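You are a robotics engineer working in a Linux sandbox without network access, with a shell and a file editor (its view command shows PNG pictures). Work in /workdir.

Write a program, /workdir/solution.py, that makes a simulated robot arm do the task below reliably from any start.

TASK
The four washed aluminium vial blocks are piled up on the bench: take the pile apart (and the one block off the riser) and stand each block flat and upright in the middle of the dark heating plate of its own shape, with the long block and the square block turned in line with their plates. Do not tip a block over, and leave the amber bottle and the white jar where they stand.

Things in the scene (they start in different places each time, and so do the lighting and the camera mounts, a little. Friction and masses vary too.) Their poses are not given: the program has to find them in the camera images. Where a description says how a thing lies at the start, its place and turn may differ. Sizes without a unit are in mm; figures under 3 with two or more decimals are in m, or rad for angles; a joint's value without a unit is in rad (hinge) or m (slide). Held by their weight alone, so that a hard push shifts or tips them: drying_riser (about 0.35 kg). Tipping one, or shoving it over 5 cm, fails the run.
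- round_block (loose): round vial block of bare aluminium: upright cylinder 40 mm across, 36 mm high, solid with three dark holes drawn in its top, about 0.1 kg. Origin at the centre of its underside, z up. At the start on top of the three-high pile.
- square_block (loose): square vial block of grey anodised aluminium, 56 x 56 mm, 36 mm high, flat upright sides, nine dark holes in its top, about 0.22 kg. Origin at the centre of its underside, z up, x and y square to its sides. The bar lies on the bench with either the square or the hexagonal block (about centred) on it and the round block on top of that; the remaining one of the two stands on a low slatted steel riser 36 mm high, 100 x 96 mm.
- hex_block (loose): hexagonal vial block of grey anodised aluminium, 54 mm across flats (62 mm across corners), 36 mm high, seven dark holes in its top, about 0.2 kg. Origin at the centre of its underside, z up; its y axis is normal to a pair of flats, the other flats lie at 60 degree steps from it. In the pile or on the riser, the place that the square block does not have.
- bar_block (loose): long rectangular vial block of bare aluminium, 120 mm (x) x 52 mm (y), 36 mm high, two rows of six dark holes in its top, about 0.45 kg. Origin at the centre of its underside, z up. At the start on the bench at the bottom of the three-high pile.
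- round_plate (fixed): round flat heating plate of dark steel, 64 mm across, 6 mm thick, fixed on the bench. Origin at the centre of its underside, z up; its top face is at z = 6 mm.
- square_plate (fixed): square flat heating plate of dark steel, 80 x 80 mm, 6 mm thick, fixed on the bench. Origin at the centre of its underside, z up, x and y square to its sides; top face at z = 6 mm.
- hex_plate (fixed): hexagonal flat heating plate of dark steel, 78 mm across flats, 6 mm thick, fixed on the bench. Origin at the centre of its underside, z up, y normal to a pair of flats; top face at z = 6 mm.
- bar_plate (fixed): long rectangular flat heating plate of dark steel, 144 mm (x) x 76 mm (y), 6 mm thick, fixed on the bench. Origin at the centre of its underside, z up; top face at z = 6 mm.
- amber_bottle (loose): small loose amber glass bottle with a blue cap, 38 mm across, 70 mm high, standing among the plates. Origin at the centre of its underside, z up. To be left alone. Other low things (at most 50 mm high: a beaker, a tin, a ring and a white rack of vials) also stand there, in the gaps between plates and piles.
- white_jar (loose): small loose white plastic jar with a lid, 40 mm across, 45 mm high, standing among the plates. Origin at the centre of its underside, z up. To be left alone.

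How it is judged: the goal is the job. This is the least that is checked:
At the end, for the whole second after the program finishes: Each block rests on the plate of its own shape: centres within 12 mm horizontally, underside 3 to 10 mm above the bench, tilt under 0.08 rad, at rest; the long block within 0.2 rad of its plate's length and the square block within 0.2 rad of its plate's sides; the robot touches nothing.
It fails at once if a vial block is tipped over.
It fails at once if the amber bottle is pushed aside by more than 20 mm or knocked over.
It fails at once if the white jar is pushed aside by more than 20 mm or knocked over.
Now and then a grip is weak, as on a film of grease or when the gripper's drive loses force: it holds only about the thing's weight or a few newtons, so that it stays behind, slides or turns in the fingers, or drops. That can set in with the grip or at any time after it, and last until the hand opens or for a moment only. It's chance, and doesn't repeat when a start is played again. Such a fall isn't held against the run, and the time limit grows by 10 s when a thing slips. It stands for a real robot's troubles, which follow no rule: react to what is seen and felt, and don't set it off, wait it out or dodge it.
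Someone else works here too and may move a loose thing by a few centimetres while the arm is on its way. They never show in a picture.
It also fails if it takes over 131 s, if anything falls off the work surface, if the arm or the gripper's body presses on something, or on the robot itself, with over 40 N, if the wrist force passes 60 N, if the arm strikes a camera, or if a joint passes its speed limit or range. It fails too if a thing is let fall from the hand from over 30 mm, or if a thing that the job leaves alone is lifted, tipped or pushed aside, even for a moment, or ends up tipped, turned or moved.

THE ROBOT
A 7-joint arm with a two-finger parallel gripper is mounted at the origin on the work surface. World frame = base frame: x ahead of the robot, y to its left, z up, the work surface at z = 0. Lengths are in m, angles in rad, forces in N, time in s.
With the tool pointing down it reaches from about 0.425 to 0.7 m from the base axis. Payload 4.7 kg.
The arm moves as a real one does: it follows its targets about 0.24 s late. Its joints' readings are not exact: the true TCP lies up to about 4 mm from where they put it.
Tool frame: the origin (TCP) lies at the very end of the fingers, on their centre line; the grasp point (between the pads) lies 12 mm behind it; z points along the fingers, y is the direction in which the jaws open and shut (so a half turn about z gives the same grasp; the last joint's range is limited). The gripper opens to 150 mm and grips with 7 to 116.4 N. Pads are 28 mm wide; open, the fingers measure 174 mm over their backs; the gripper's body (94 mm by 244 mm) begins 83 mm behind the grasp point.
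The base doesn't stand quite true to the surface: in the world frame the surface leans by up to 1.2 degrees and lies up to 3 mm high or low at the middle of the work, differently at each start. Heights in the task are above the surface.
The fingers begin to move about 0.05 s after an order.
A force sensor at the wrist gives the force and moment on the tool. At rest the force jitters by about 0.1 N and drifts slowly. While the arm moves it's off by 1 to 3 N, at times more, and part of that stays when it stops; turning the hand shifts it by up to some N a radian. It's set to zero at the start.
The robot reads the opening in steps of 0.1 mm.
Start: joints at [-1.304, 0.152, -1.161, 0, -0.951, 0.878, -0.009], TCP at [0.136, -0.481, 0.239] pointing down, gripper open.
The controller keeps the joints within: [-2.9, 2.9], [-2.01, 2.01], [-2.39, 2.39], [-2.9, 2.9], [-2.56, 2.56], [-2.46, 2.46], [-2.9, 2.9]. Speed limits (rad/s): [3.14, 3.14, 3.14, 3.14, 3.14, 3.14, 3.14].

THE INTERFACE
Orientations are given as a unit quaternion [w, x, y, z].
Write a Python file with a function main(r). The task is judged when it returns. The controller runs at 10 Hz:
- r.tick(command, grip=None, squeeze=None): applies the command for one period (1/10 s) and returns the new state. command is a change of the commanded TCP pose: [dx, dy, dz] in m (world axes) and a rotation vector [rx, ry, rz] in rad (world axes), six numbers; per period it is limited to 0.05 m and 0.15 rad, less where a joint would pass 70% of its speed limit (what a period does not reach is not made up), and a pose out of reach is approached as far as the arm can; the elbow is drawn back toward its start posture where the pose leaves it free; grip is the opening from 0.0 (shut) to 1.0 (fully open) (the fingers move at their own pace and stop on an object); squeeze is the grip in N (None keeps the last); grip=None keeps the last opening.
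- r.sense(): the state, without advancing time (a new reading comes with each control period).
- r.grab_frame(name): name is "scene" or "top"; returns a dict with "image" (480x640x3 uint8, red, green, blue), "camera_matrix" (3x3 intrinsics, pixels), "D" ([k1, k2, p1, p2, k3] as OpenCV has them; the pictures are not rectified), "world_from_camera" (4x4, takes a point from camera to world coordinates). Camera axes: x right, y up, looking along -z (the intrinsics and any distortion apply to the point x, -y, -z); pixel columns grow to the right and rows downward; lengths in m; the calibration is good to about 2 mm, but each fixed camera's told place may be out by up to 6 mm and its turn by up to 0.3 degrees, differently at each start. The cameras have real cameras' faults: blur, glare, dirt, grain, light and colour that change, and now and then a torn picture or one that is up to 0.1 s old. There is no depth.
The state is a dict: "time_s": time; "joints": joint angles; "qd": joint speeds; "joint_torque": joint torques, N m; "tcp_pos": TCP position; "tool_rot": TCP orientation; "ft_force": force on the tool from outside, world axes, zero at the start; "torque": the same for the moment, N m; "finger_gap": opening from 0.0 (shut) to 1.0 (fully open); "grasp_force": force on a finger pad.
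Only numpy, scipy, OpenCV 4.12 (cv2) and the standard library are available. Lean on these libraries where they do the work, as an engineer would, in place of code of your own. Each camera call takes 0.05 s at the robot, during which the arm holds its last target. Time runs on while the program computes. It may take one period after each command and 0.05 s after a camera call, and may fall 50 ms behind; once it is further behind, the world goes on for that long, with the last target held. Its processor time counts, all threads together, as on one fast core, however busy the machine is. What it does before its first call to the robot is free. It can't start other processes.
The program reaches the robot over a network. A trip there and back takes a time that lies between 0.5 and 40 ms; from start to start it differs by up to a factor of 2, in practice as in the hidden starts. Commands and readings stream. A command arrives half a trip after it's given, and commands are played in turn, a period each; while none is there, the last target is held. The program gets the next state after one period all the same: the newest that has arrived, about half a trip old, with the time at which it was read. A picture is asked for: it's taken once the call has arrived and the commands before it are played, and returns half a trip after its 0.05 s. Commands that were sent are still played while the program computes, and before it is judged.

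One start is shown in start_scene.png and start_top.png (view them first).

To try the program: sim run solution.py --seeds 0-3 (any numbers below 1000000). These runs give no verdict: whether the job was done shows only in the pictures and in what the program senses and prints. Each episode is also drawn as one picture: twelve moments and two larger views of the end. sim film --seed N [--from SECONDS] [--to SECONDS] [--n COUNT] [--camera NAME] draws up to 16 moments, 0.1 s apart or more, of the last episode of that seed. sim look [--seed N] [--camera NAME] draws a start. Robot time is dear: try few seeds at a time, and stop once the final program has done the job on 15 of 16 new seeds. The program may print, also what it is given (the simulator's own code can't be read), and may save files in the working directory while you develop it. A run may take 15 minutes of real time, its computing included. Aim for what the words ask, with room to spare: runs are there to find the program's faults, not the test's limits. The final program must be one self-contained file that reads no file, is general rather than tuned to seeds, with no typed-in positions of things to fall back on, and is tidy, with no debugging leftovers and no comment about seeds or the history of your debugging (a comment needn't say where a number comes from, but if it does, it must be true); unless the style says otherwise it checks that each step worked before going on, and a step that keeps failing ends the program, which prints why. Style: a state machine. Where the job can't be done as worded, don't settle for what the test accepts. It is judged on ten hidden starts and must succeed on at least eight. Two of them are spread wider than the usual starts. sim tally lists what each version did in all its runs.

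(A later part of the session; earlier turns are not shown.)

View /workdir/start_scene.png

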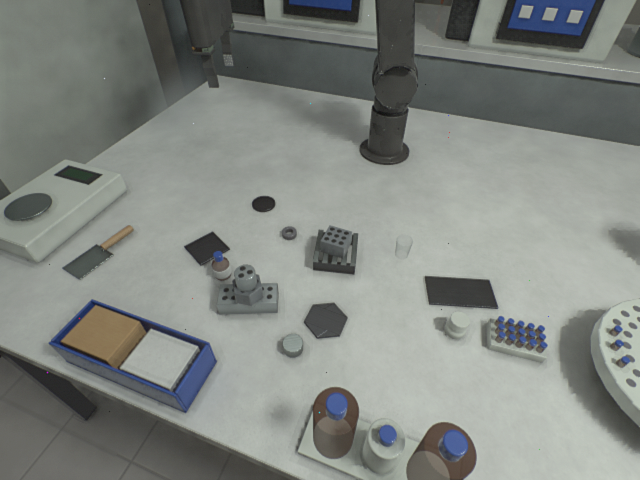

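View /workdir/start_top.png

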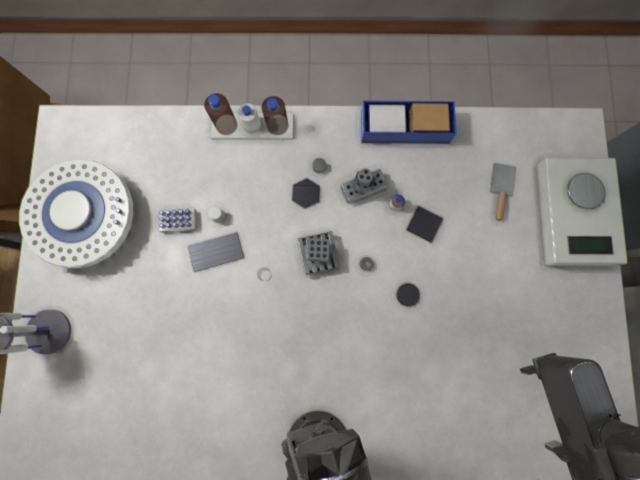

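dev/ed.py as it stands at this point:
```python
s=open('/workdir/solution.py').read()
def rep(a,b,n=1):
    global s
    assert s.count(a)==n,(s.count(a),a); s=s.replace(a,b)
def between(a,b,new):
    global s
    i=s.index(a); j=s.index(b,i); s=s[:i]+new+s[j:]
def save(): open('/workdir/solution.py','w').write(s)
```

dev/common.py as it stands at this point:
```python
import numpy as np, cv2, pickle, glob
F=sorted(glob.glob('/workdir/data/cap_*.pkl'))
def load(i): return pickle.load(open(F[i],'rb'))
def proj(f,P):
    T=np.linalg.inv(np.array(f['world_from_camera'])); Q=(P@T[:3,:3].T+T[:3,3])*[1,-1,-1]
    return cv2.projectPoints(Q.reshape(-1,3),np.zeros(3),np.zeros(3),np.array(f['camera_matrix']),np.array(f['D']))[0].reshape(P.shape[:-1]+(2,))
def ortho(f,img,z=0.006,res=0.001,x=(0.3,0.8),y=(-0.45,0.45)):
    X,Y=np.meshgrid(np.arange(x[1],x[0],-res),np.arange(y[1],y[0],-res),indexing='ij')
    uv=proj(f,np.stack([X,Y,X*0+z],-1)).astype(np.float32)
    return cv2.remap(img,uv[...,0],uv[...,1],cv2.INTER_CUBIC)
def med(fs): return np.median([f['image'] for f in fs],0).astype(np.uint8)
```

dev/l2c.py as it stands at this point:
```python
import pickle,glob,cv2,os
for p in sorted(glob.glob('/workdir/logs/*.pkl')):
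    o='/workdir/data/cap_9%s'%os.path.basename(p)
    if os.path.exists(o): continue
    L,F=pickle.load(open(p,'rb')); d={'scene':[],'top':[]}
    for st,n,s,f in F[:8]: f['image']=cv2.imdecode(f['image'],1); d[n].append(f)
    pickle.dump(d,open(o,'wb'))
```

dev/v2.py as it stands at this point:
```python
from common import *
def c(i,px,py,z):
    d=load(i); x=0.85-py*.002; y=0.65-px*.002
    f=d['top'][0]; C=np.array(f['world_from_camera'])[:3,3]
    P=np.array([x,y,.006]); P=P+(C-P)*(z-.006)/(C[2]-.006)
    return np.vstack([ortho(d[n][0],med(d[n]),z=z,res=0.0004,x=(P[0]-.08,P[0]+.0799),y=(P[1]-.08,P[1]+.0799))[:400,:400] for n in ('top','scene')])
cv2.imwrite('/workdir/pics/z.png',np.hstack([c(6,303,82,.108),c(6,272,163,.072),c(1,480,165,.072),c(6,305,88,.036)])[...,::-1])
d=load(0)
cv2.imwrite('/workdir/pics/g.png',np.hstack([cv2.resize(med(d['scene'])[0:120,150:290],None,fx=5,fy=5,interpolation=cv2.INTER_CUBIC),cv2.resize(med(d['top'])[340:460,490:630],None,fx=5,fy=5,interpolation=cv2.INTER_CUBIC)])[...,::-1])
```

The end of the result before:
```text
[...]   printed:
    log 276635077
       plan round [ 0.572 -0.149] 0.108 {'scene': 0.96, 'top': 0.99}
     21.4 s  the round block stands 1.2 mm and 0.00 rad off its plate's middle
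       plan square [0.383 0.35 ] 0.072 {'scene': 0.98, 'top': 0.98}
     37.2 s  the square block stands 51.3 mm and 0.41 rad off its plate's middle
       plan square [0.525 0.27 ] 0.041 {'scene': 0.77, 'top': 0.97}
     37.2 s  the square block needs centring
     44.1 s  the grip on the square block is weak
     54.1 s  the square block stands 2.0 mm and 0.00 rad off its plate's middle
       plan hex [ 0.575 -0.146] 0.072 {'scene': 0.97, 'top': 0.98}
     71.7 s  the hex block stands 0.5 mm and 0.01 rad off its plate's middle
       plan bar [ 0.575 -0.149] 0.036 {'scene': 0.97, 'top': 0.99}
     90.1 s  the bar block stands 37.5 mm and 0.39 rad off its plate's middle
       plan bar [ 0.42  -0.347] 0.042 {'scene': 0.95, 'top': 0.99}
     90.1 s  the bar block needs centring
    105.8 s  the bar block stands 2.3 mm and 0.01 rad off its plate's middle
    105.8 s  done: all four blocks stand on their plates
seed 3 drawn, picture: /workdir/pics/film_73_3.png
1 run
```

```bash
cd /workdir; sed -n 20,56p solution.py; sed -n '/^class Arm/,$p' solution.py; awk 'length>120' solution.py
```

```text

cv2.setNumThreads(1)

# Lengths in m, angles in rad, forces in N, times in s. Heights are above the bench.
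BLOCK_HEIGHT = 0.036
PLATE_HEIGHT = 0.006
HOLE_RADIUS = 0.005
ON_BENCH = BLOCK_HEIGHT                 # heights at which a block's top can lie
ON_PLATE = BLOCK_HEIGHT + PLATE_HEIGHT
SECOND_TIER = 2 * BLOCK_HEIGHT          # the riser is as high as a block
THIRD_TIER = 3 * BLOCK_HEIGHT

WORK_RING = (0.33, 0.80)                # things are looked for at these distances from the base
WORK_SECTOR = math.radians(65)          # and this far to either side
REACH = (0.38, 0.73)
PARK_RADIUS, PARK_BEARING = 0.45, math.radians(72)
TRAVEL_HEIGHT = 0.15                    # of the fingertips when the hand is empty
CARRY_CLEARANCE = 0.09                  # under a carried block

PERIOD = 0.1
FULL_OPENING = 0.150
GRIP_DEPTH = 0.024                      # of the fingertips below a block's top
FINGER_MARGIN = 0.011                   # between each pad and the block on the way down
SQUEEZE = 20.0                          # a block that is pressed too hard slides before the wrist is overloaded
WRIST_RANGE = 2.5

GOOD_PLATE, GOOD_BLOCK = 0.55, 0.78     # least scores that count as a sighting
SURE_AS_EXPECTED, SURE = 0.86, 0.92     # scores above which no better match for a block is looked for
CENTRED = (0.004, 0.06)                 # offset and turn up to which a block is left as it stands
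NEARLY_CENTRED = (0.008, 0.12)          # the same, when there is no chance to do better
TIME_LIMIT, SLIP_ALLOWANCE = 131.0, 10.0
TIME_PER_BLOCK = 19.0
MAX_SETBACKS = 4                        # of one kind, with one block


# ---------------------------------------------------------------- plane geometry

class Arm:
    """Moves the hand, square to the bench. A pose is (x, y, z, yaw of the jaws' axis)."""

    def __init__(self, robot, bench):
        self.robot, self.bench = robot, bench
        self.state = robot.sense()
        self.target = self.pose()
        self.target_rotation = self.rotation()

    @property
    def time(self):
        return self.robot.sense()["time_s"]

    @property
    def gap(self):
        return self.state["finger_gap"] * FULL_OPENING

    @property
    def push(self):
        """The upward force on the hand."""
        return self.state["ft_force"][2]

    def rotation(self):
        return Rotation.from_quat(self.state["tool_rot"], scalar_first=True)

    def pose(self):
        """The measured pose, with the yaw counted on past a full turn as the last joint is."""
        position = np.array(self.state["tcp_pos"])
        rough = self.neutral_yaw(position[:2]) - self.state["joints"][6]
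        return np.r_[position, rough + wrap(bearing(self.rotation().as_matrix()[:2, 1]) - rough)]

    @staticmethod
    def neutral_yaw(xy):
        """The yaw at which the last joint is in the middle of its range."""
        return float(bearing(xy)) + math.pi / 2

    def upright(self, yaw):
        down = -self.bench.normal()
        across = np.cross(np.r_[unit(yaw), 0.0], down)
        across /= np.linalg.norm(across)
        return Rotation.from_matrix(np.c_[across, np.cross(down, across), down])

    def step(self, pose=None, opening=None, squeeze=None):
        pose = self.target if pose is None else np.array(pose, float)
        rotation = self.upright(pose[3])
        command = np.r_[pose[:3] - self.target[:3], (rotation * self.target_rotation.inv()).as_rotvec()]
        self.target, self.target_rotation = pose, rotation
        self.state = self.robot.tick(command, None if opening is None else opening / FULL_OPENING, squeeze)

    def wait(self, duration):
        for _ in range(round(duration / PERIOD)):
            self.step()

    def follow(self, poses, speed, stop=None):
        """Go smoothly through `poses`. Gives False if `stop()` ended it early."""
        poses = np.vstack([self.target, poses])
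        legs = np.diff(poses, axis=0)
        durations = np.maximum(np.linalg.norm(legs[:, :3], axis=1) / speed, np.abs(legs[:, 3]) / 1.1)
        times = np.r_[0, np.cumsum(durations + 1e-6)]
        ticks = np.arange(-3, math.ceil(times[-1] / PERIOD) + 4) * PERIOD
        samples = np.array([np.interp(ticks, times, column) for column in poses.T]).T
        for pose in np.lib.stride_tricks.sliding_window_view(samples, 4, axis=0).mean(-1)[1:]:
            self.step(pose)
            if stop and stop():
                return False
        return True

    def rise(self, height, speed, stop=None):
        """Go straight up, slowly at first: the joints come unstuck one by one, which jerks the hand."""
        z = self.bench.level(self.target[:2]) + height
        if z < self.target[2] + 0.002:
            return True
        start = self.pose()[2]
        for _ in range(8):
            if self.pose()[2] < start + 0.002 and self.target[2] < z - 0.003:
                self.step(self.target + [0, 0, 0.0025, 0])
        return self.follow([[*self.target[:2], z, self.target[3]]], speed, stop)

    def swing(self, goal):
        """Rise to the travelling height and go round the base to `goal`."""
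        self.rise(TRAVEL_HEIGHT, 0.25)
        ends = [[np.linalg.norm(pose[:2]), bearing(pose[:2]), *pose[2:]] for pose in (self.target, goal)]
        polar = np.linspace(*ends, 20)
        self.follow(np.c_[unit(polar[:, 1]) * polar[:, :1], polar[:, 2:]], 0.42)

    def settle(self, tolerance=0.0012):
        """Wait for the arm to come to rest, and make up what it falls short of its target."""
        goal = self.target
        for _ in range(25):
            before = self.pose()
            self.step(goal)
            now = self.pose()
            error = np.abs(now - goal) * [1, 1, 0.5, 0.1]
            if error.max() < tolerance:
                return True
            if np.abs((now - before) * [1, 1, 1, 0.1]).max() < 0.0005 and error.max() > 0.002:
                self.target, self.target_rotation = now, self.rotation()
                self.step(goal)
                self.wait(0.3)
        return error.max() < 3 * tolerance

    def lower(self, pose, force):
        """Go briskly down to `pose`, unless `force` is met. Gives True if it was."""
        if not self.follow([pose], 0.12, lambda: self.push > force):
            self.halt()
            return True
        return self.feel_down(pose[2], 0.12, force)

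    def feel_down(self, z, speed, force):
        """Go down to `z`, but stop at once on meeting `force`. Gives True if it met it."""
        for _ in range(round((self.target[2] - z) / speed / PERIOD) + 8):
            if self.push > force or self.pose()[2] < z + 0.001:
                break
            self.step([*self.target[:2], max(z, self.target[2] - speed * PERIOD), self.target[3]])
        if self.push > force:
            self.halt()
            return True
        return False

    def halt(self):
        """Take back the part of a descent that the lagging arm has not made yet."""
        x, y, z, yaw = self.target
        reached = self.pose()[2]
        self.step([x, y, reached + 0.5 * max(reached - z, 0), yaw])
        self.step([x, y, reached, yaw])

    def hides(self, camera, points):
        """Which of the points the hand hides from the camera."""
        half = self.gap / 2
        boxes = [((-0.052, 0.052), (-0.128, 0.128), (-0.30, -0.083)),       # body
                 ((-0.080, 0.080), (-0.020, 0.020), (-0.16, -0.090)),       # bracket on it
                 ((-0.019, 0.019), (half - 0.004, half + 0.022), (-0.09, 0.005)),
                 ((-0.019, 0.019), (-half - 0.022, -half + 0.004), (-0.09, 0.005))]
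        mask = np.zeros((480, 640), np.uint8)
        for box in boxes:
            corners = self.rotation().apply(np.reshape(np.meshgrid(*box), (3, -1)).T) + self.state["tcp_pos"]
            cv2.fillConvexPoly(mask, cv2.convexHull(camera.project(corners).round().astype(np.int32)), 1)
        columns, rows = camera.project(points).round().astype(int).T
        return mask[rows.clip(0, 479), columns.clip(0, 639)] > 0


class HandEye:
    """Learns, from where blocks ended up, the shift from the cameras' x and y to the arm's."""

    def __init__(self):
        self.records = []

    def learn(self, seen_before, gripped_at, released_at, seen_after):
        """The jaws centre a block between them; along the pads it keeps its place in the hand."""
        pads_before, pads_after = unit(gripped_at[3] - math.pi / 2), unit(released_at[3] - math.pi / 2)
        jaws, miss = unit(released_at[3]), released_at[:2] - seen_after
        along = miss @ pads_after + (seen_before - gripped_at[:2]) @ pads_before
        if max(abs(miss @ jaws), abs(along)) < 0.012:
            self.records.append((seen_after, jaws, miss @ jaws, 0.0007))
            self.records.append((seen_after, pads_after - pads_before, along, 0.002))

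    def to_arm(self, xy):
        rows, values = [np.eye(2) / 0.003], [0.0, 0.0]
        for place, direction, value, noise in self.records:
            noise += 0.004 * np.linalg.norm(xy - place)
            rows.append(direction / noise)
            values.append(value / noise)
        return xy + np.linalg.lstsq(np.vstack(rows), values)[0]


# ---------------------------------------------------------------- the job

class State(Enum):
    MAP = auto()
    SURVEY = auto()
    APPROACH = auto()
    DESCEND = auto()
    GRIP = auto()
    LIFT = auto()
    CARRY = auto()
    SET_DOWN = auto()
    RELEASE = auto()
    WITHDRAW = auto()
    DONE = auto()
    FAILED = auto()


@dataclass
class Move:
    """One block's trip to its plate."""
    kind: str
    block: Sighting
    pick: np.ndarray
    place: np.ndarray
    opening: float
    confirmed: bool = False     # a second survey found the block where the first one had
    gripped_at: np.ndarray = None
    gripped_gap: float = None
    released_at: np.ndarray = None


class Job:
    """Each state is a method of the same name that gives the next state."""

    def __init__(self, robot):
        self.robot = robot
        self.bench = Bench()
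        self.arm = Arm(robot, self.bench)
        self.hand_eye = HandEye()
        self.cameras, self.views, self.plates = {}, {}, {}
        self.expected = {}          # for each block: (xy, height) where it should be found next
        self.seated = set()
        self.blocked = []           # moves in which a finger met something
        self.placings, self.setbacks = Counter(), Counter()
        self.deadline = TIME_LIMIT
        self.move = self.clutter = self.failure = None

    def run(self):
        state = State.MAP
        while state not in (State.DONE, State.FAILED):
            state = getattr(self, state.name.lower())()
        self.say("done: all four blocks stand on their plates" if state is State.DONE else f"FAILED: {self.failure}")

    def say(self, text):
        print(f"{self.arm.time:5.1f} s  {text}")

    def setback(self, problem, retry=State.RELEASE, abort=State.RELEASE):
        """Note that a step failed. Go on with `retry`, or wind up by `abort` if it keeps failing."""
        self.say(problem)
        self.setbacks[problem] += 1
        if self.setbacks[problem] < MAX_SETBACKS:
            return retry
        self.failure = f"{problem} ({MAX_SETBACKS} times)"
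        return abort

    # -- looking

    def look(self, name, count):
        frames = [self.robot.grab_frame(name) for _ in range(count)]
        if name not in self.cameras:
            self.cameras[name] = Camera(frames[0])
        return View(self.cameras[name], self.bench, [frame["image"] for frame in frames])

    def look_with_both(self, count):
        self.views = {name: self.look(name, count) for name in ("scene", "top")}

    def find_block(self, kind):
        """Look where the block should be, then round about at any height, then everywhere."""
        shape = BLOCKS[kind]
        xy, height = self.expected[kind]
        found = locate(self.views, Grid(xy, shape.radius + 0.02, 0.002), shape, height, 0.004)
        if found.score > SURE_AS_EXPECTED:
            return found
        for half, step in ((shape.radius + 0.12, 0.002), (None, 0.0025)):
            for tier in sorted((ON_BENCH, SECOND_TIER, THIRD_TIER), key=lambda h: abs(h - height)):
                if found.score > SURE:
                    return found
                grid = Grid(xy, half, step) if half else Grid.whole_bench(step)
                rough = locate(self.views, grid, shape, tier, BLOCK_HEIGHT)
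                close = Grid(rough.xy, shape.radius + 0.025, 0.002)
                other = locate(self.views, close, shape, self.height_of(rough), 0.004)
                if other.score > found.score + 0.03:
                    found = other
            if found.score > GOOD_BLOCK:
                return found
        return None

    def height_of(self, rough):
        """By triangulation if both cameras see the block well, or else from what it stands over."""
        if min(rough.scores.values()) > 0.7:
            def misses(guess):
                point = self.bench.point(guess[:2], guess[2])
                return np.ravel([self.cameras[name].project(point) - pixel for name, pixel in rough.pixels.items()])
            return max(least_squares(misses, np.r_[rough.xy, rough.height]).x[2], ON_BENCH)
        over_plate = any(PLATES[kind].distance(turn(rough.xy - plate.xy, -plate.yaw)) < 0
                         for kind, plate in self.plates.items())
        return rough.height + PLATE_HEIGHT * over_plate

    def block_has_moved(self):
        """Check the block from under the hand, as far as the scene camera can see it there."""
        shape, block = BLOCKS[self.move.kind], self.move.block
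        face = turn(shape.face, block.yaw) + block.xy
        visible = ~self.arm.hides(self.cameras["scene"], self.bench.point(face, block.height))
        if visible.mean() < 0.3:
            return False
        view = self.look("scene", 3)
        grid = Grid(block.xy, shape.radius + 0.015, 0.001)
        now, before = (grid.sample(without_shadows(v.rectify(grid, block.height)), face[visible])
                       for v in (view, self.views["scene"]))
        likeness = max(correlation(now, before), correlation(now, shape.brightness(shape.face[visible])))
        if likeness > 0.9:
            return False
        best = locate({"scene": view}, Grid(block.xy, shape.radius + 0.06, 0.002), shape, block.height, 0.0)
        if best.score > max(0.75, likeness):
            return np.linalg.norm(best.xy - block.xy) > 0.004
        return likeness < 0.55 and not self.move.confirmed

    # -- planning

    def misplacement(self, kind, block):
        plate = self.plates[kind]
        twist = 0.0 if kind == "round" else abs(wrap(block.yaw - plate.yaw, PLATES[kind].period))
        return np.linalg.norm(block.xy - plate.xy), twist

    def is_seated(self, kind, block):
        """A block gets two tries at being centred closely, time allowing; after that, nearly will do."""
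        waiting = len(set(BLOCKS) - self.seated - {kind})
        spare_time = self.deadline - self.arm.time - TIME_PER_BLOCK * (waiting + 2)
        strict = spare_time > 0 and kind not in self.seated and self.placings[kind] <= 2
        max_distance, max_twist = CENTRED if strict else NEARLY_CENTRED
        distance, twist = self.misplacement(kind, block)
        return distance < max_distance and twist < max_twist and abs(block.height - ON_PLATE) < 0.01

    def plan(self, kind, block):
        """Choose the hand's yaws: fingers clear, block in view, wrist in range and little turning."""
        plate, width = self.plates[kind], BLOCKS[kind].width
        sight = bearing(self.cameras["scene"].place[:2] - block.xy)

        def yaws(thing):
            neutral, step = Arm.neutral_yaw(thing.xy), GRIP_STEP[kind]
            options = neutral + wrap(thing.yaw + math.pi / 2 - neutral, step) + step * np.arange(-12, 13)
            return options[np.abs(options - neutral) < WRIST_RANGE]

        def awkwardness(thing, yaw, opening, is_low):
            body = turn(rectangle(0.244, 0.094), yaw) + thing.xy
            overhang = max(0.0, np.linalg.norm(body, axis=1).max() - WORK_RING[1])
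            return (15 * overhang + 0.1 * abs(yaw - Arm.neutral_yaw(thing.xy))
                    + (6 * self.clutter.under_fingers(thing.xy, yaw, opening) if is_low else 0))

        def failures(yaw, opening):
            return sum(1 + (move.opening == opening) for move in self.blocked
                       if np.linalg.norm(move.block.xy - block.xy) < 0.01
                       and abs(wrap(move.pick[3] - yaw, math.pi)) < 0.6)

        placings = [(awkwardness(plate, yaw, width + 2 * FINGER_MARGIN, True), yaw) for yaw in yaws(plate)]
        options = []
        for pick_yaw in yaws(block):
            placing, place_yaw = min((cost + 0.3 * abs(yaw - pick_yaw), yaw) for cost, yaw in placings)
            for margin, penalty in ((FINGER_MARGIN, 0.0), (0.007, 1.0)):
                opening = width + 2 * margin
                cost = (penalty + placing + awkwardness(block, pick_yaw, opening, block.height < ON_PLATE + 0.015)
                        + math.cos(pick_yaw - sight) ** 2 + 0.1 * abs(pick_yaw - self.arm.target[3])
                        + 1.5 * failures(pick_yaw, opening))
                options.append((cost, pick_yaw, place_yaw, opening))
        _, pick_yaw, place_yaw, opening = min(options)
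        pick = np.r_[self.bench.point(self.hand_eye.to_arm(block.xy), block.height - GRIP_DEPTH), pick_yaw]
        place = np.r_[self.bench.point(self.hand_eye.to_arm(plate.xy), ON_PLATE - GRIP_DEPTH), place_yaw]
        return Move(kind, block, pick, place, opening)

    def above(self, pose, height):
        return np.r_[self.bench.point(pose[:2], height), pose[3]]

    def block_is_gone(self):
        return self.arm.gap < self.move.gripped_gap - 0.002 and self.arm.state["grasp_force"] < 2.0

    def lost_block(self, height=ON_BENCH):
        self.expected[self.move.kind] = (self.arm.pose()[:2], height)
        self.deadline += SLIP_ALLOWANCE
        return self.setback(f"the {self.move.kind} block slipped out of the fingers")

    # -- states

    def map(self):
        """Find the plates, the pile and the block on the riser, and calibrate on them."""
        self.look_with_both(4)
        grid = Grid.whole_bench(0.002)
        blocks = {kind: locate(self.views, grid, BLOCKS[kind], START_HEIGHT[kind], 0.03)
                  for kind in ("round", "square", "hex")}
        raised = max(("square", "hex"), key=lambda kind: blocks[kind].score)
        self.plates = find_plates(self.views, [blocks["round"].xy, blocks[raised].xy])
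        missing = [f"{kind} plate" for kind in PLATES if kind not in self.plates]
        missing += [f"{kind} block" for kind in ("round", raised) if blocks[kind].score < GOOD_BLOCK]
        if missing:
            return self.setback("cannot see the " + ", the ".join(missing), State.MAP, State.FAILED)
        calibrate(self.cameras, self.bench, [*self.plates.values(), blocks["round"], blocks[raised]])
        self.expected = {kind: (blocks[raised if kind == raised else "round"].xy, height)
                         for kind, height in START_HEIGHT.items()}
        return State.SURVEY

    def survey(self):
        """With the arm out of the way, check the blocks in turn and pick the first that is not seated."""
        self.look_with_both(3)
        last, self.move = self.move, None
        for kind in BLOCKS:
            block = self.find_block(kind)
            if block is None:
                return self.setback(f"cannot see the {kind} block standing upright", State.SURVEY, State.FAILED)
            self.expected[kind] = (block.xy, block.height)
            just_set_down = last is not None and last.kind == kind and last.released_at is not None
            if just_set_down:
                self.hand_eye.learn(last.block.xy, last.gripped_at, last.released_at, block.xy)
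                distance, twist = self.misplacement(kind, block)
                self.say(f"the {kind} block stands {distance * 1000:.1f} mm and {twist:.2f} rad off its plate's middle")
            if self.is_seated(kind, block):
                self.seated.add(kind)
                continue
            self.seated.discard(kind)
            if self.arm.time > self.deadline - 0.6 * TIME_PER_BLOCK:
                self.failure = f"no time is left to move the {kind} block"
                return State.FAILED
            self.clutter = Clutter(self.views["top"], self.plates)
            self.move = self.plan(kind, block)
            self.move.confirmed = last is not None and np.linalg.norm(last.block.xy - block.xy) < 0.002
            if just_set_down:
                return self.setback(f"the {kind} block needs centring", State.APPROACH, State.FAILED)
            return State.APPROACH
        return State.DONE

    def approach(self):
        """Bring the open hand over the block and check that it is still there."""
        arm, move = self.arm, self.move
        arm.step(opening=move.opening, squeeze=SQUEEZE)
        hover = self.above(move.pick, max(TRAVEL_HEIGHT, move.block.height + 0.06))
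        arm.swing(hover)
        if not arm.settle():
            return self.setback(f"the arm does not get to the {move.kind} block")
        if self.block_has_moved():
            return self.setback(f"the {move.kind} block is not where it was")
        return State.DESCEND

    def descend(self):
        """Lower the fingers round the block by feel, looking again just above it and at the end."""
        arm, move = self.arm, self.move
        free = arm.push
        if arm.lower(self.above(move.pick, move.block.height + 0.014), free + 8.0):
            return self.setback(f"the hand met something above the {move.kind} block")
        if self.block_has_moved():
            return self.setback(f"the {move.kind} block is not where it was")
        if arm.feel_down(move.pick[2], 0.025, arm.push + 4.0):
            if arm.pose()[2] > move.pick[2] + 0.008:
                self.blocked.append(move)
                return self.setback(f"a finger met something beside the {move.kind} block")
            arm.step(arm.target + [0, 0, 0.005, 0])     # the fingertips found what the block stands on
            arm.wait(0.4)
        if self.block_has_moved():
            return self.setback(f"the {move.kind} block is not where it was")
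        return State.GRIP

    def grip(self):
        """Close the jaws, and check that they hold the block's width with the full force."""
        arm, move = self.arm, self.move
        width = BLOCKS[move.kind].width
        # Aiming only a little below its width keeps the jaws from flicking a block that slips out.
        for opening in np.linspace(move.opening, width - 0.005, 6)[1:]:
            arm.step(opening=opening)
        arm.wait(0.3)
        if abs(arm.gap - width) > 0.003:
            return self.setback(f"the fingers did not close on the sides of the {move.kind} block")
        if arm.state["grasp_force"] < 0.9 * SQUEEZE:
            arm.step(opening=move.opening)
            arm.wait(0.3)
            return self.setback(f"the grip on the {move.kind} block is weak", State.GRIP)
        move.gripped_at, move.gripped_gap = arm.pose(), arm.gap
        return State.LIFT

    def lift(self):
        """Lift the block clear of everything, or only just off its plate if it is to be centred."""
        arm, move = self.arm, self.move
        if np.linalg.norm(move.place[:2] - move.pick[:2]) < 0.02 and move.block.height < ON_PLATE + 0.01:
            clearance = PLATE_HEIGHT + 0.014
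        else:
            clearance = CARRY_CLEARANCE
        clearance = max(clearance, move.block.height - BLOCK_HEIGHT + 0.018)
        if not arm.rise(clearance + BLOCK_HEIGHT - GRIP_DEPTH, 0.12, self.block_is_gone):
            return self.lost_block(move.block.height)
        return State.CARRY

    def carry(self):
        """Take the block to above its plate, watching that it stays in the hand."""
        arm, move = self.arm, self.move
        start = arm.target
        way = self.clutter.route(start[:2], move.place[:2], BLOCKS[move.kind].width / 2 + 0.01)
        height = start[2] - self.bench.level(start[:2])
        poses = np.c_[self.bench.point(way, height), np.linspace(start[3], move.place[3], len(way))]
        if not arm.follow(poses, 0.28, self.block_is_gone):
            return self.lost_block()
        return State.SET_DOWN

    def set_down(self):
        """Lower the block until it is felt to rest on the plate."""
        arm, move = self.arm, self.move
        rest = move.place[2] + move.gripped_at[2] - move.pick[2]
        arm.settle(0.002)
        if self.block_is_gone():
            return self.lost_block()
        hanging = arm.push
        touched = (arm.lower([*move.place[:2], min(arm.target[2], rest + 0.028), move.place[3]], hanging + 8.0)
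                   or (not self.block_is_gone() and arm.feel_down(rest + 0.006, 0.025, arm.push + 4.0))
                   or (not self.block_is_gone() and arm.feel_down(rest - 0.014, 0.010, hanging + 3.5)))
        if self.block_is_gone():
            return self.lost_block(ON_PLATE)
        if not touched:
            self.say(f"the plate was not felt under the {move.kind} block")
        elif arm.pose()[2] > rest + 0.006:
            self.say(f"the {move.kind} block has shifted in the fingers: easing it flat")
            arm.step(squeeze=7.0)
            arm.wait(0.2)
            arm.feel_down(rest, 0.012, hanging + 12.0)
        move.released_at = arm.pose()
        self.placings[move.kind] += 1
        self.expected[move.kind] = (self.plates[move.kind].xy, ON_PLATE)
        return State.RELEASE

    def release(self):
        """Open the hand, whether the block is on its plate or a step has failed."""
        arm = self.arm
        opening = self.move.opening
        if arm.state["grasp_force"] > 1.0:
            opening = min(max(opening, arm.gap + 0.012), FULL_OPENING)
        arm.step(opening=opening, squeeze=SQUEEZE)
        arm.wait(0.3)
        if arm.gap < opening - 0.004:
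            return self.setback(f"the hand does not open at the {self.move.kind} block", abort=State.FAILED)
        return State.WITHDRAW

    def withdraw(self):
        """Go straight up and park on the nearer side, out of the cameras' way."""
        arm = self.arm
        side = math.copysign(PARK_BEARING, arm.target[1])
        xy = unit(side) * PARK_RADIUS
        yaw = np.clip(arm.target[3], Arm.neutral_yaw(xy) - 2.0, Arm.neutral_yaw(xy) + 2.0)
        arm.swing(np.r_[self.bench.point(xy, TRAVEL_HEIGHT + 0.02), yaw])
        return State.FAILED if self.failure else State.SURVEY


def main(r):
    Job(r).run()
```

```bash
cd /workdir/dev; python3 - <<'E'
from ed import *
between("    def lower(","    def feel_down",'''    def lower(self, pose, force, stop=lambda: False):
        """Go briskly down to `pose`. Gives True if `force` was met or `stop()` ended it early."""
        if not self.follow([pose], 0.12, lambda: self.push > force or stop()):
            self.halt()
            return True
        return self.feel_down(pose[2], 0.12, force)

''')
between("        touched = (arm.lower","        if self.block_is_gone():\n            return self.lost_block(ON_PLATE)",'''        close = [*move.place[:2], min(arm.target[2], rest + 0.028), move.place[3]]
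        touched = (arm.lower(close, hanging + 8.0, self.block_is_gone)
                   or self.block_is_gone() or arm.feel_down(rest + 0.006, 0.025, arm.push + 4.0)
                   or self.block_is_gone() or arm.feel_down(rest - 0.018, 0.010, hanging + 3.5))
''')
rep('''            self.say(f"the plate was not felt under the {move.kind} block")
        elif arm''','''            self.expected[move.kind] = (self.plates[move.kind].xy, ON_PLATE)
            return self.setback(f"the plate was not felt under the {move.kind} block")
        if arm''')
rep('''        if not touched:
            self.expected[move.kind] = (self.plates[move.kind].xy, ON_PLATE)
''','''        self.expected[move.kind] = (self.plates[move.kind].xy, ON_PLATE)
        if not touched:
''')
rep('''        self.placings[move.kind] += 1
        self.expected[move.kind] = (self.plates[move.kind].xy, ON_PLATE)
''','''        self.placings[move.kind] += 1
''')
rep("# a block that is pressed too hard slides before the wrist is overloaded","# light, so that a block pressed down too hard slides in the fingers")
save()
E
cd ..; sim run solution.py --seeds 200-207 | grep -v printed:
```

```text
seed 200: ran (98.14 s, 4.08 s of it while the program computed)
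  peaks (forces smoothed over 0.04 s; joint_speed as a share of its limit): {'wrist_N': 14.69, 'joint_speed': 0.3}
     24.9 s  the round block stands 5.2 mm and 0.00 rad off its plate's middle
     24.9 s  the round block needs centring
     39.8 s  the round block stands 0.4 mm and 0.00 rad off its plate's middle
     58.7 s  the square block stands 4.4 mm and 0.01 rad off its plate's middle
     76.7 s  the hex block stands 3.5 mm and 0.00 rad off its plate's middle
     91.8 s  the bar block has shifted in the fingers: easing it flat
     96.8 s  the bar block stands 2.3 mm and 0.01 rad off its plate's middle
     96.8 s  done: all four blocks stand on their plates
seed 201: ran (80.75 s, 4.08 s of it while the program computed)
  peaks (forces smoothed over 0.04 s; joint_speed as a share of its limit): {'wrist_N': 12.12, 'joint_speed': 0.31}
     22.8 s  the round block stands 3.2 mm and 0.00 rad off its plate's middle
     42.2 s  the square block stands 1.6 mm and 0.01 rad off its plate's middle
     58.6 s  the hex block stands 1.1 mm and 0.00 rad off its plate's middle
     79.5 s  the bar block stands 2.3 mm and 0.00 rad off its plate's middle
     79.5 s  done: all four blocks stand on their plates
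seed 202: ran (90.12 s, 4.28 s of it while the program computed)
  peaks (forces smoothed over 0.04 s; joint_speed as a share of its limit): {'wrist_N': 8.95, 'joint_speed': 0.37}
     23.5 s  the round block stands 1.5 mm and 0.00 rad off its plate's middle
     30.3 s  the square block is not where it was
     49.2 s  the square block stands 0.5 mm and 0.01 rad off its plate's middle
     68.2 s  the hex block stands 1.4 mm and 0.01 rad off its plate's middle
     88.8 s  the bar block stands 1.2 mm and 0.00 rad off its plate's middle
     88.8 s  done: all four blocks stand on their plates
seed 203: ran (98.05 s, 4.72 s of it while the program computed)
  peaks (forces smoothed over 0.04 s; joint_speed as a share of its limit): {'wrist_N': 9.29, 'joint_speed': 0.55}
      7.6 s  the round block is not where it was
     26.1 s  the round block stands 4.9 mm and 0.00 rad off its plate's middle
     26.1 s  the round block needs centring
     39.0 s  the round block stands 2.2 mm and 0.00 rad off its plate's middle
     57.1 s  the square block stands 1.1 mm and 0.00 rad off its plate's middle
     59.5 s  the hex block is not where it was
     78.8 s  the hex block stands 1.6 mm and 0.01 rad off its plate's middle
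     96.8 s  the bar block stands 4.6 mm and 0.00 rad off its plate's middle
     96.8 s  done: all four blocks stand on their plates
seed 204: ran (101.35 s, 4.1 s of it while the program computed)
  peaks (forces smoothed over 0.04 s; joint_speed as a share of its limit): {'wrist_N': 10.89, 'joint_speed': 0.36}
     24.1 s  the round block stands 4.3 mm and 0.00 rad off its plate's middle
     24.1 s  the round block needs centring
     40.7 s  the round block stands 1.2 mm and 0.00 rad off its plate's middle
     58.4 s  the square block stands 1.6 mm and 0.00 rad off its plate's middle
     78.8 s  the hex block stands 1.2 mm and 0.00 rad off its plate's middle
     89.2 s  the grip on the bar block is weak
    100.0 s  the bar block stands 1.7 mm and 0.01 rad off its plate's middle
    100.0 s  done: all four blocks stand on their plates
seed 205: ran (82.69 s, 4.03 s of it while the program computed)
  peaks (forces smoothed over 0.04 s; joint_speed as a share of its limit): {'wrist_N': 14.75, 'joint_speed': 0.37}
     24.8 s  the round block stands 3.0 mm and 0.00 rad off its plate's middle
     43.9 s  the square block stands 0.7 mm and 0.00 rad off its plate's middle
     62.4 s  the hex block stands 1.8 mm and 0.01 rad off its plate's middle
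     81.4 s  the bar block stands 3.9 mm and 0.00 rad off its plate's middle
     81.4 s  done: all four blocks stand on their plates
seed 206: ran (92.62 s, 3.62 s of it while the program computed)
  peaks (forces smoothed over 0.04 s; joint_speed as a share of its limit): {'wrist_N': 9.82, 'joint_speed': 0.39}
     20.1 s  the round block stands 4.3 mm and 0.00 rad off its plate's middle
     20.1 s  the round block needs centring
     34.6 s  the round block stands 0.8 mm and 0.00 rad off its plate's middle
     53.5 s  the square block stands 3.5 mm and 0.00 rad off its plate's middle
     71.0 s  the hex block stands 1.2 mm and 0.01 rad off its plate's middle
     91.3 s  the bar block stands 1.1 mm and 0.01 rad off its plate's middle
     91.3 s  done: all four blocks stand on their plates
seed 207: ran (95.05 s, 4.56 s of it while the program computed)
  peaks (forces smoothed over 0.04 s; joint_speed as a share of its limit): {'wrist_N': 14.43, 'joint_speed': 0.4}
     22.0 s  the round block stands 0.9 mm and 0.00 rad off its plate's middle
     38.9 s  the square block stands 3.1 mm and 0.00 rad off its plate's middle
     57.9 s  the hex block stands 3.3 mm and 0.01 rad off its plate's middle
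     78.6 s  the bar block stands 5.2 mm and 0.01 rad off its plate's middle
     78.6 s  the bar block needs centring
     93.8 s  the bar block stands 0.5 mm and 0.00 rad off its plate's middle
     93.8 s  done: all four blocks stand on their plates
seed 200 drawn, picture: /workdir/pics/film_81_200.png
seed 201 drawn, picture: /workdir/pics/film_81_201.png
seed 202 drawn, picture: /workdir/pics/film_81_202.png
seed 203 drawn, picture: /workdir/pics/film_81_203.png
seed 204 drawn, picture: /workdir/pics/film_81_204.png
seed 205 drawn, picture: /workdir/pics/film_81_205.png
seed 206 drawn, picture: /workdir/pics/film_81_206.png
seed 207 drawn, picture: /workdir/pics/film_81_207.png
8 run
```

```bash
cd /workdir; sim film --seed 202 --from 25 --to 34 --n 4 --camera scene; sim film --seed 203 --from 4 --to 10 --n 4 --camera scene;  sim film --seed 203 --from 57 --to 62 --n 4 --camera scene; ls -t pics | head -3
```

```text
picture: /workdir/pics/part_3_202.png
picture: /workdir/pics/part_4_203.png
picture: /workdir/pics/part_5_203.png
part_5_203.png
part_4_203.png
part_3_202.png
```

View /workdir/pics/part_3_202.png

View /workdir/pics/part_4_203.png

View /workdir/pics/part_5_203.png

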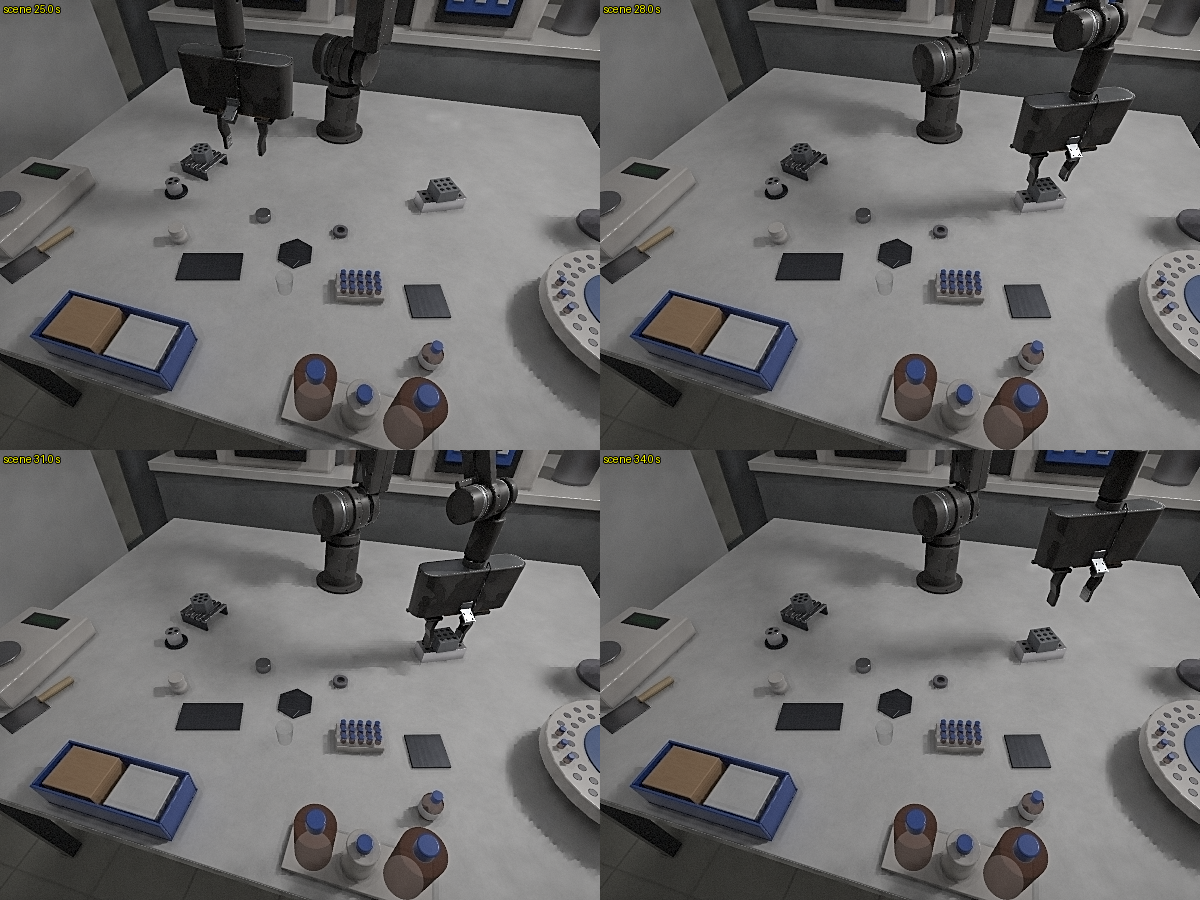

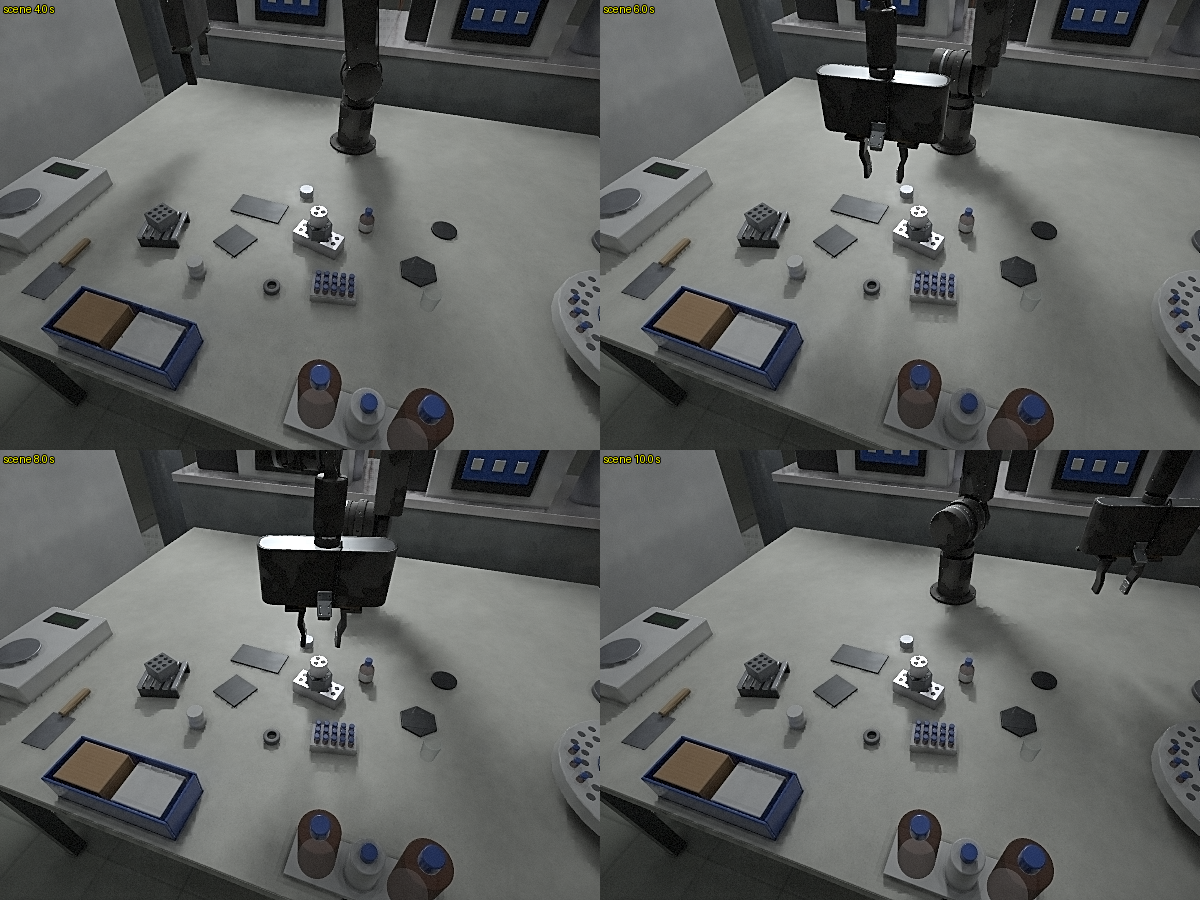

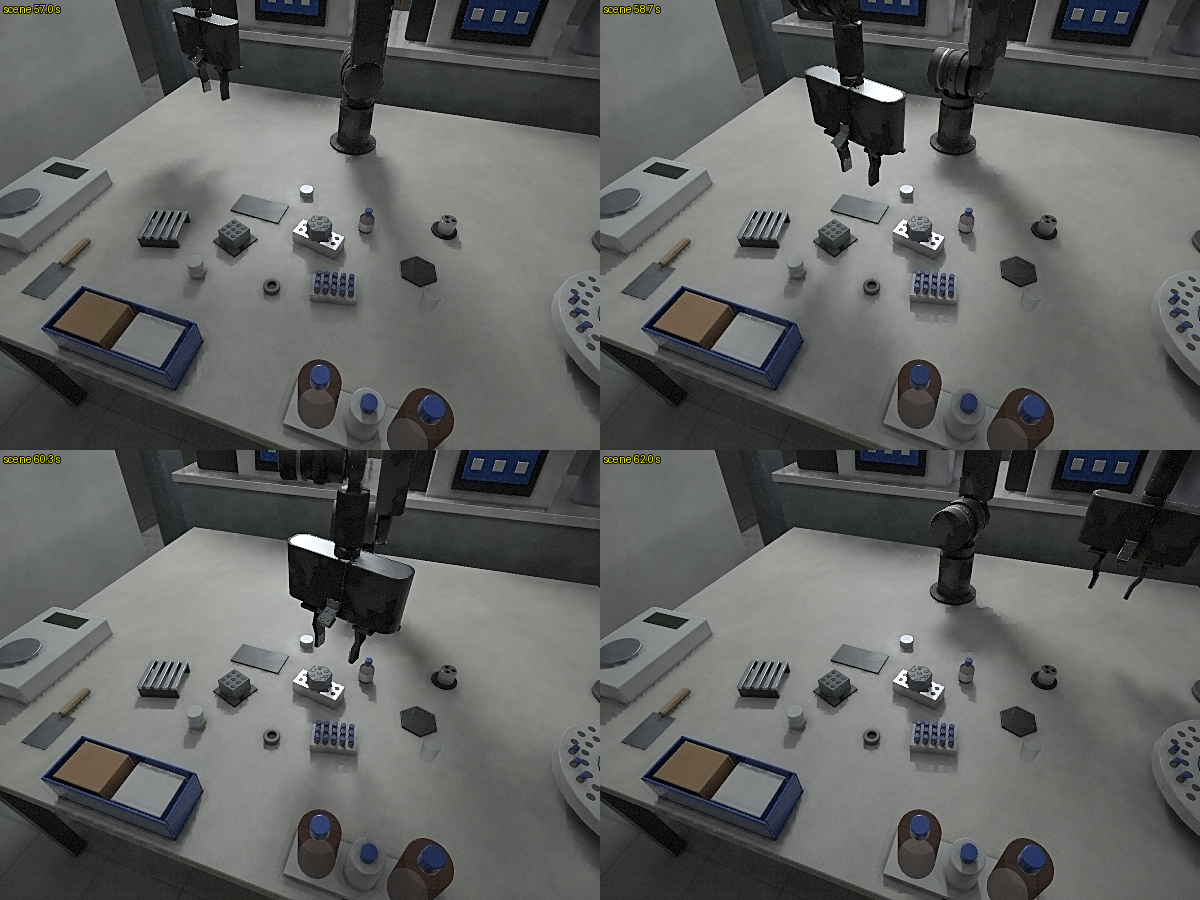

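```bash
cd /workdir; mkdir -p old; mv logs/* old/; sed 's/^    tag=/    sb=j.setback\n    def stop(pr,*a,**k):\n        if "where" in pr: j.failure="stop"; return sol.State.FAILED\n        return sb(pr,*a,**k)\n    j.setback=stop\n    tag=/' dev/wrap.py > dev/inj3.py; sim run dev/inj3.py --seeds 202-203; cd dev; python3 - <<'E'
import pickle,glob,cv2,numpy as np
rows=[]
for p in sorted(glob.glob('/workdir/logs/*.pkl')):
    L,F=pickle.load(open(p,'rb'))
    from common import proj
    k=max(i for i,x in enumerate(F) if x[0]=='survey' and x[1]=='scene')
    P=F[-1][2]['tcp_pos'].copy(); P[2]=.09; u,v=proj(F[-1][3],P[None])[0].astype(int)
    rows.append(np.hstack([cv2.resize(cv2.imdecode(x[3]['image'],1)[v-35:v+35,u-35:u+35],None,fx=4,fy=4,interpolation=cv2.INTER_CUBIC) for x in F[k-2:k+1]+F[-3:]]))
cv2.imwrite('/workdir/pics/z.png',np.vstack(rows)[...,::-1])
E
```

View /workdir/pics/z.png

```text
seed 202: ran (33.4 s, 3.88 s of it while the program computed)
  peaks (forces smoothed over 0.04 s; joint_speed as a share of its limit): {'wrist_N': 6.15, 'joint_speed': 0.3}
  printed:
    log 722025521
     12.7 s  the grip on the round block is weak
     25.1 s  the round block stands 1.3 mm and 0.00 rad off its plate's middle
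     32.0 s  FAILED: stop
seed 203: ran (8.69 s, 3.2 s of it while the program computed)
  peaks (forces smoothed over 0.04 s; joint_speed as a share of its limit): {'wrist_N': 4.4, 'joint_speed': 0.27}
  printed:
    log 722063127
      7.4 s  FAILED: stop
seed 202 drawn, picture: /workdir/pics/film_83_202.png
seed 203 drawn, picture: /workdir/pics/film_83_203.png
2 run
```

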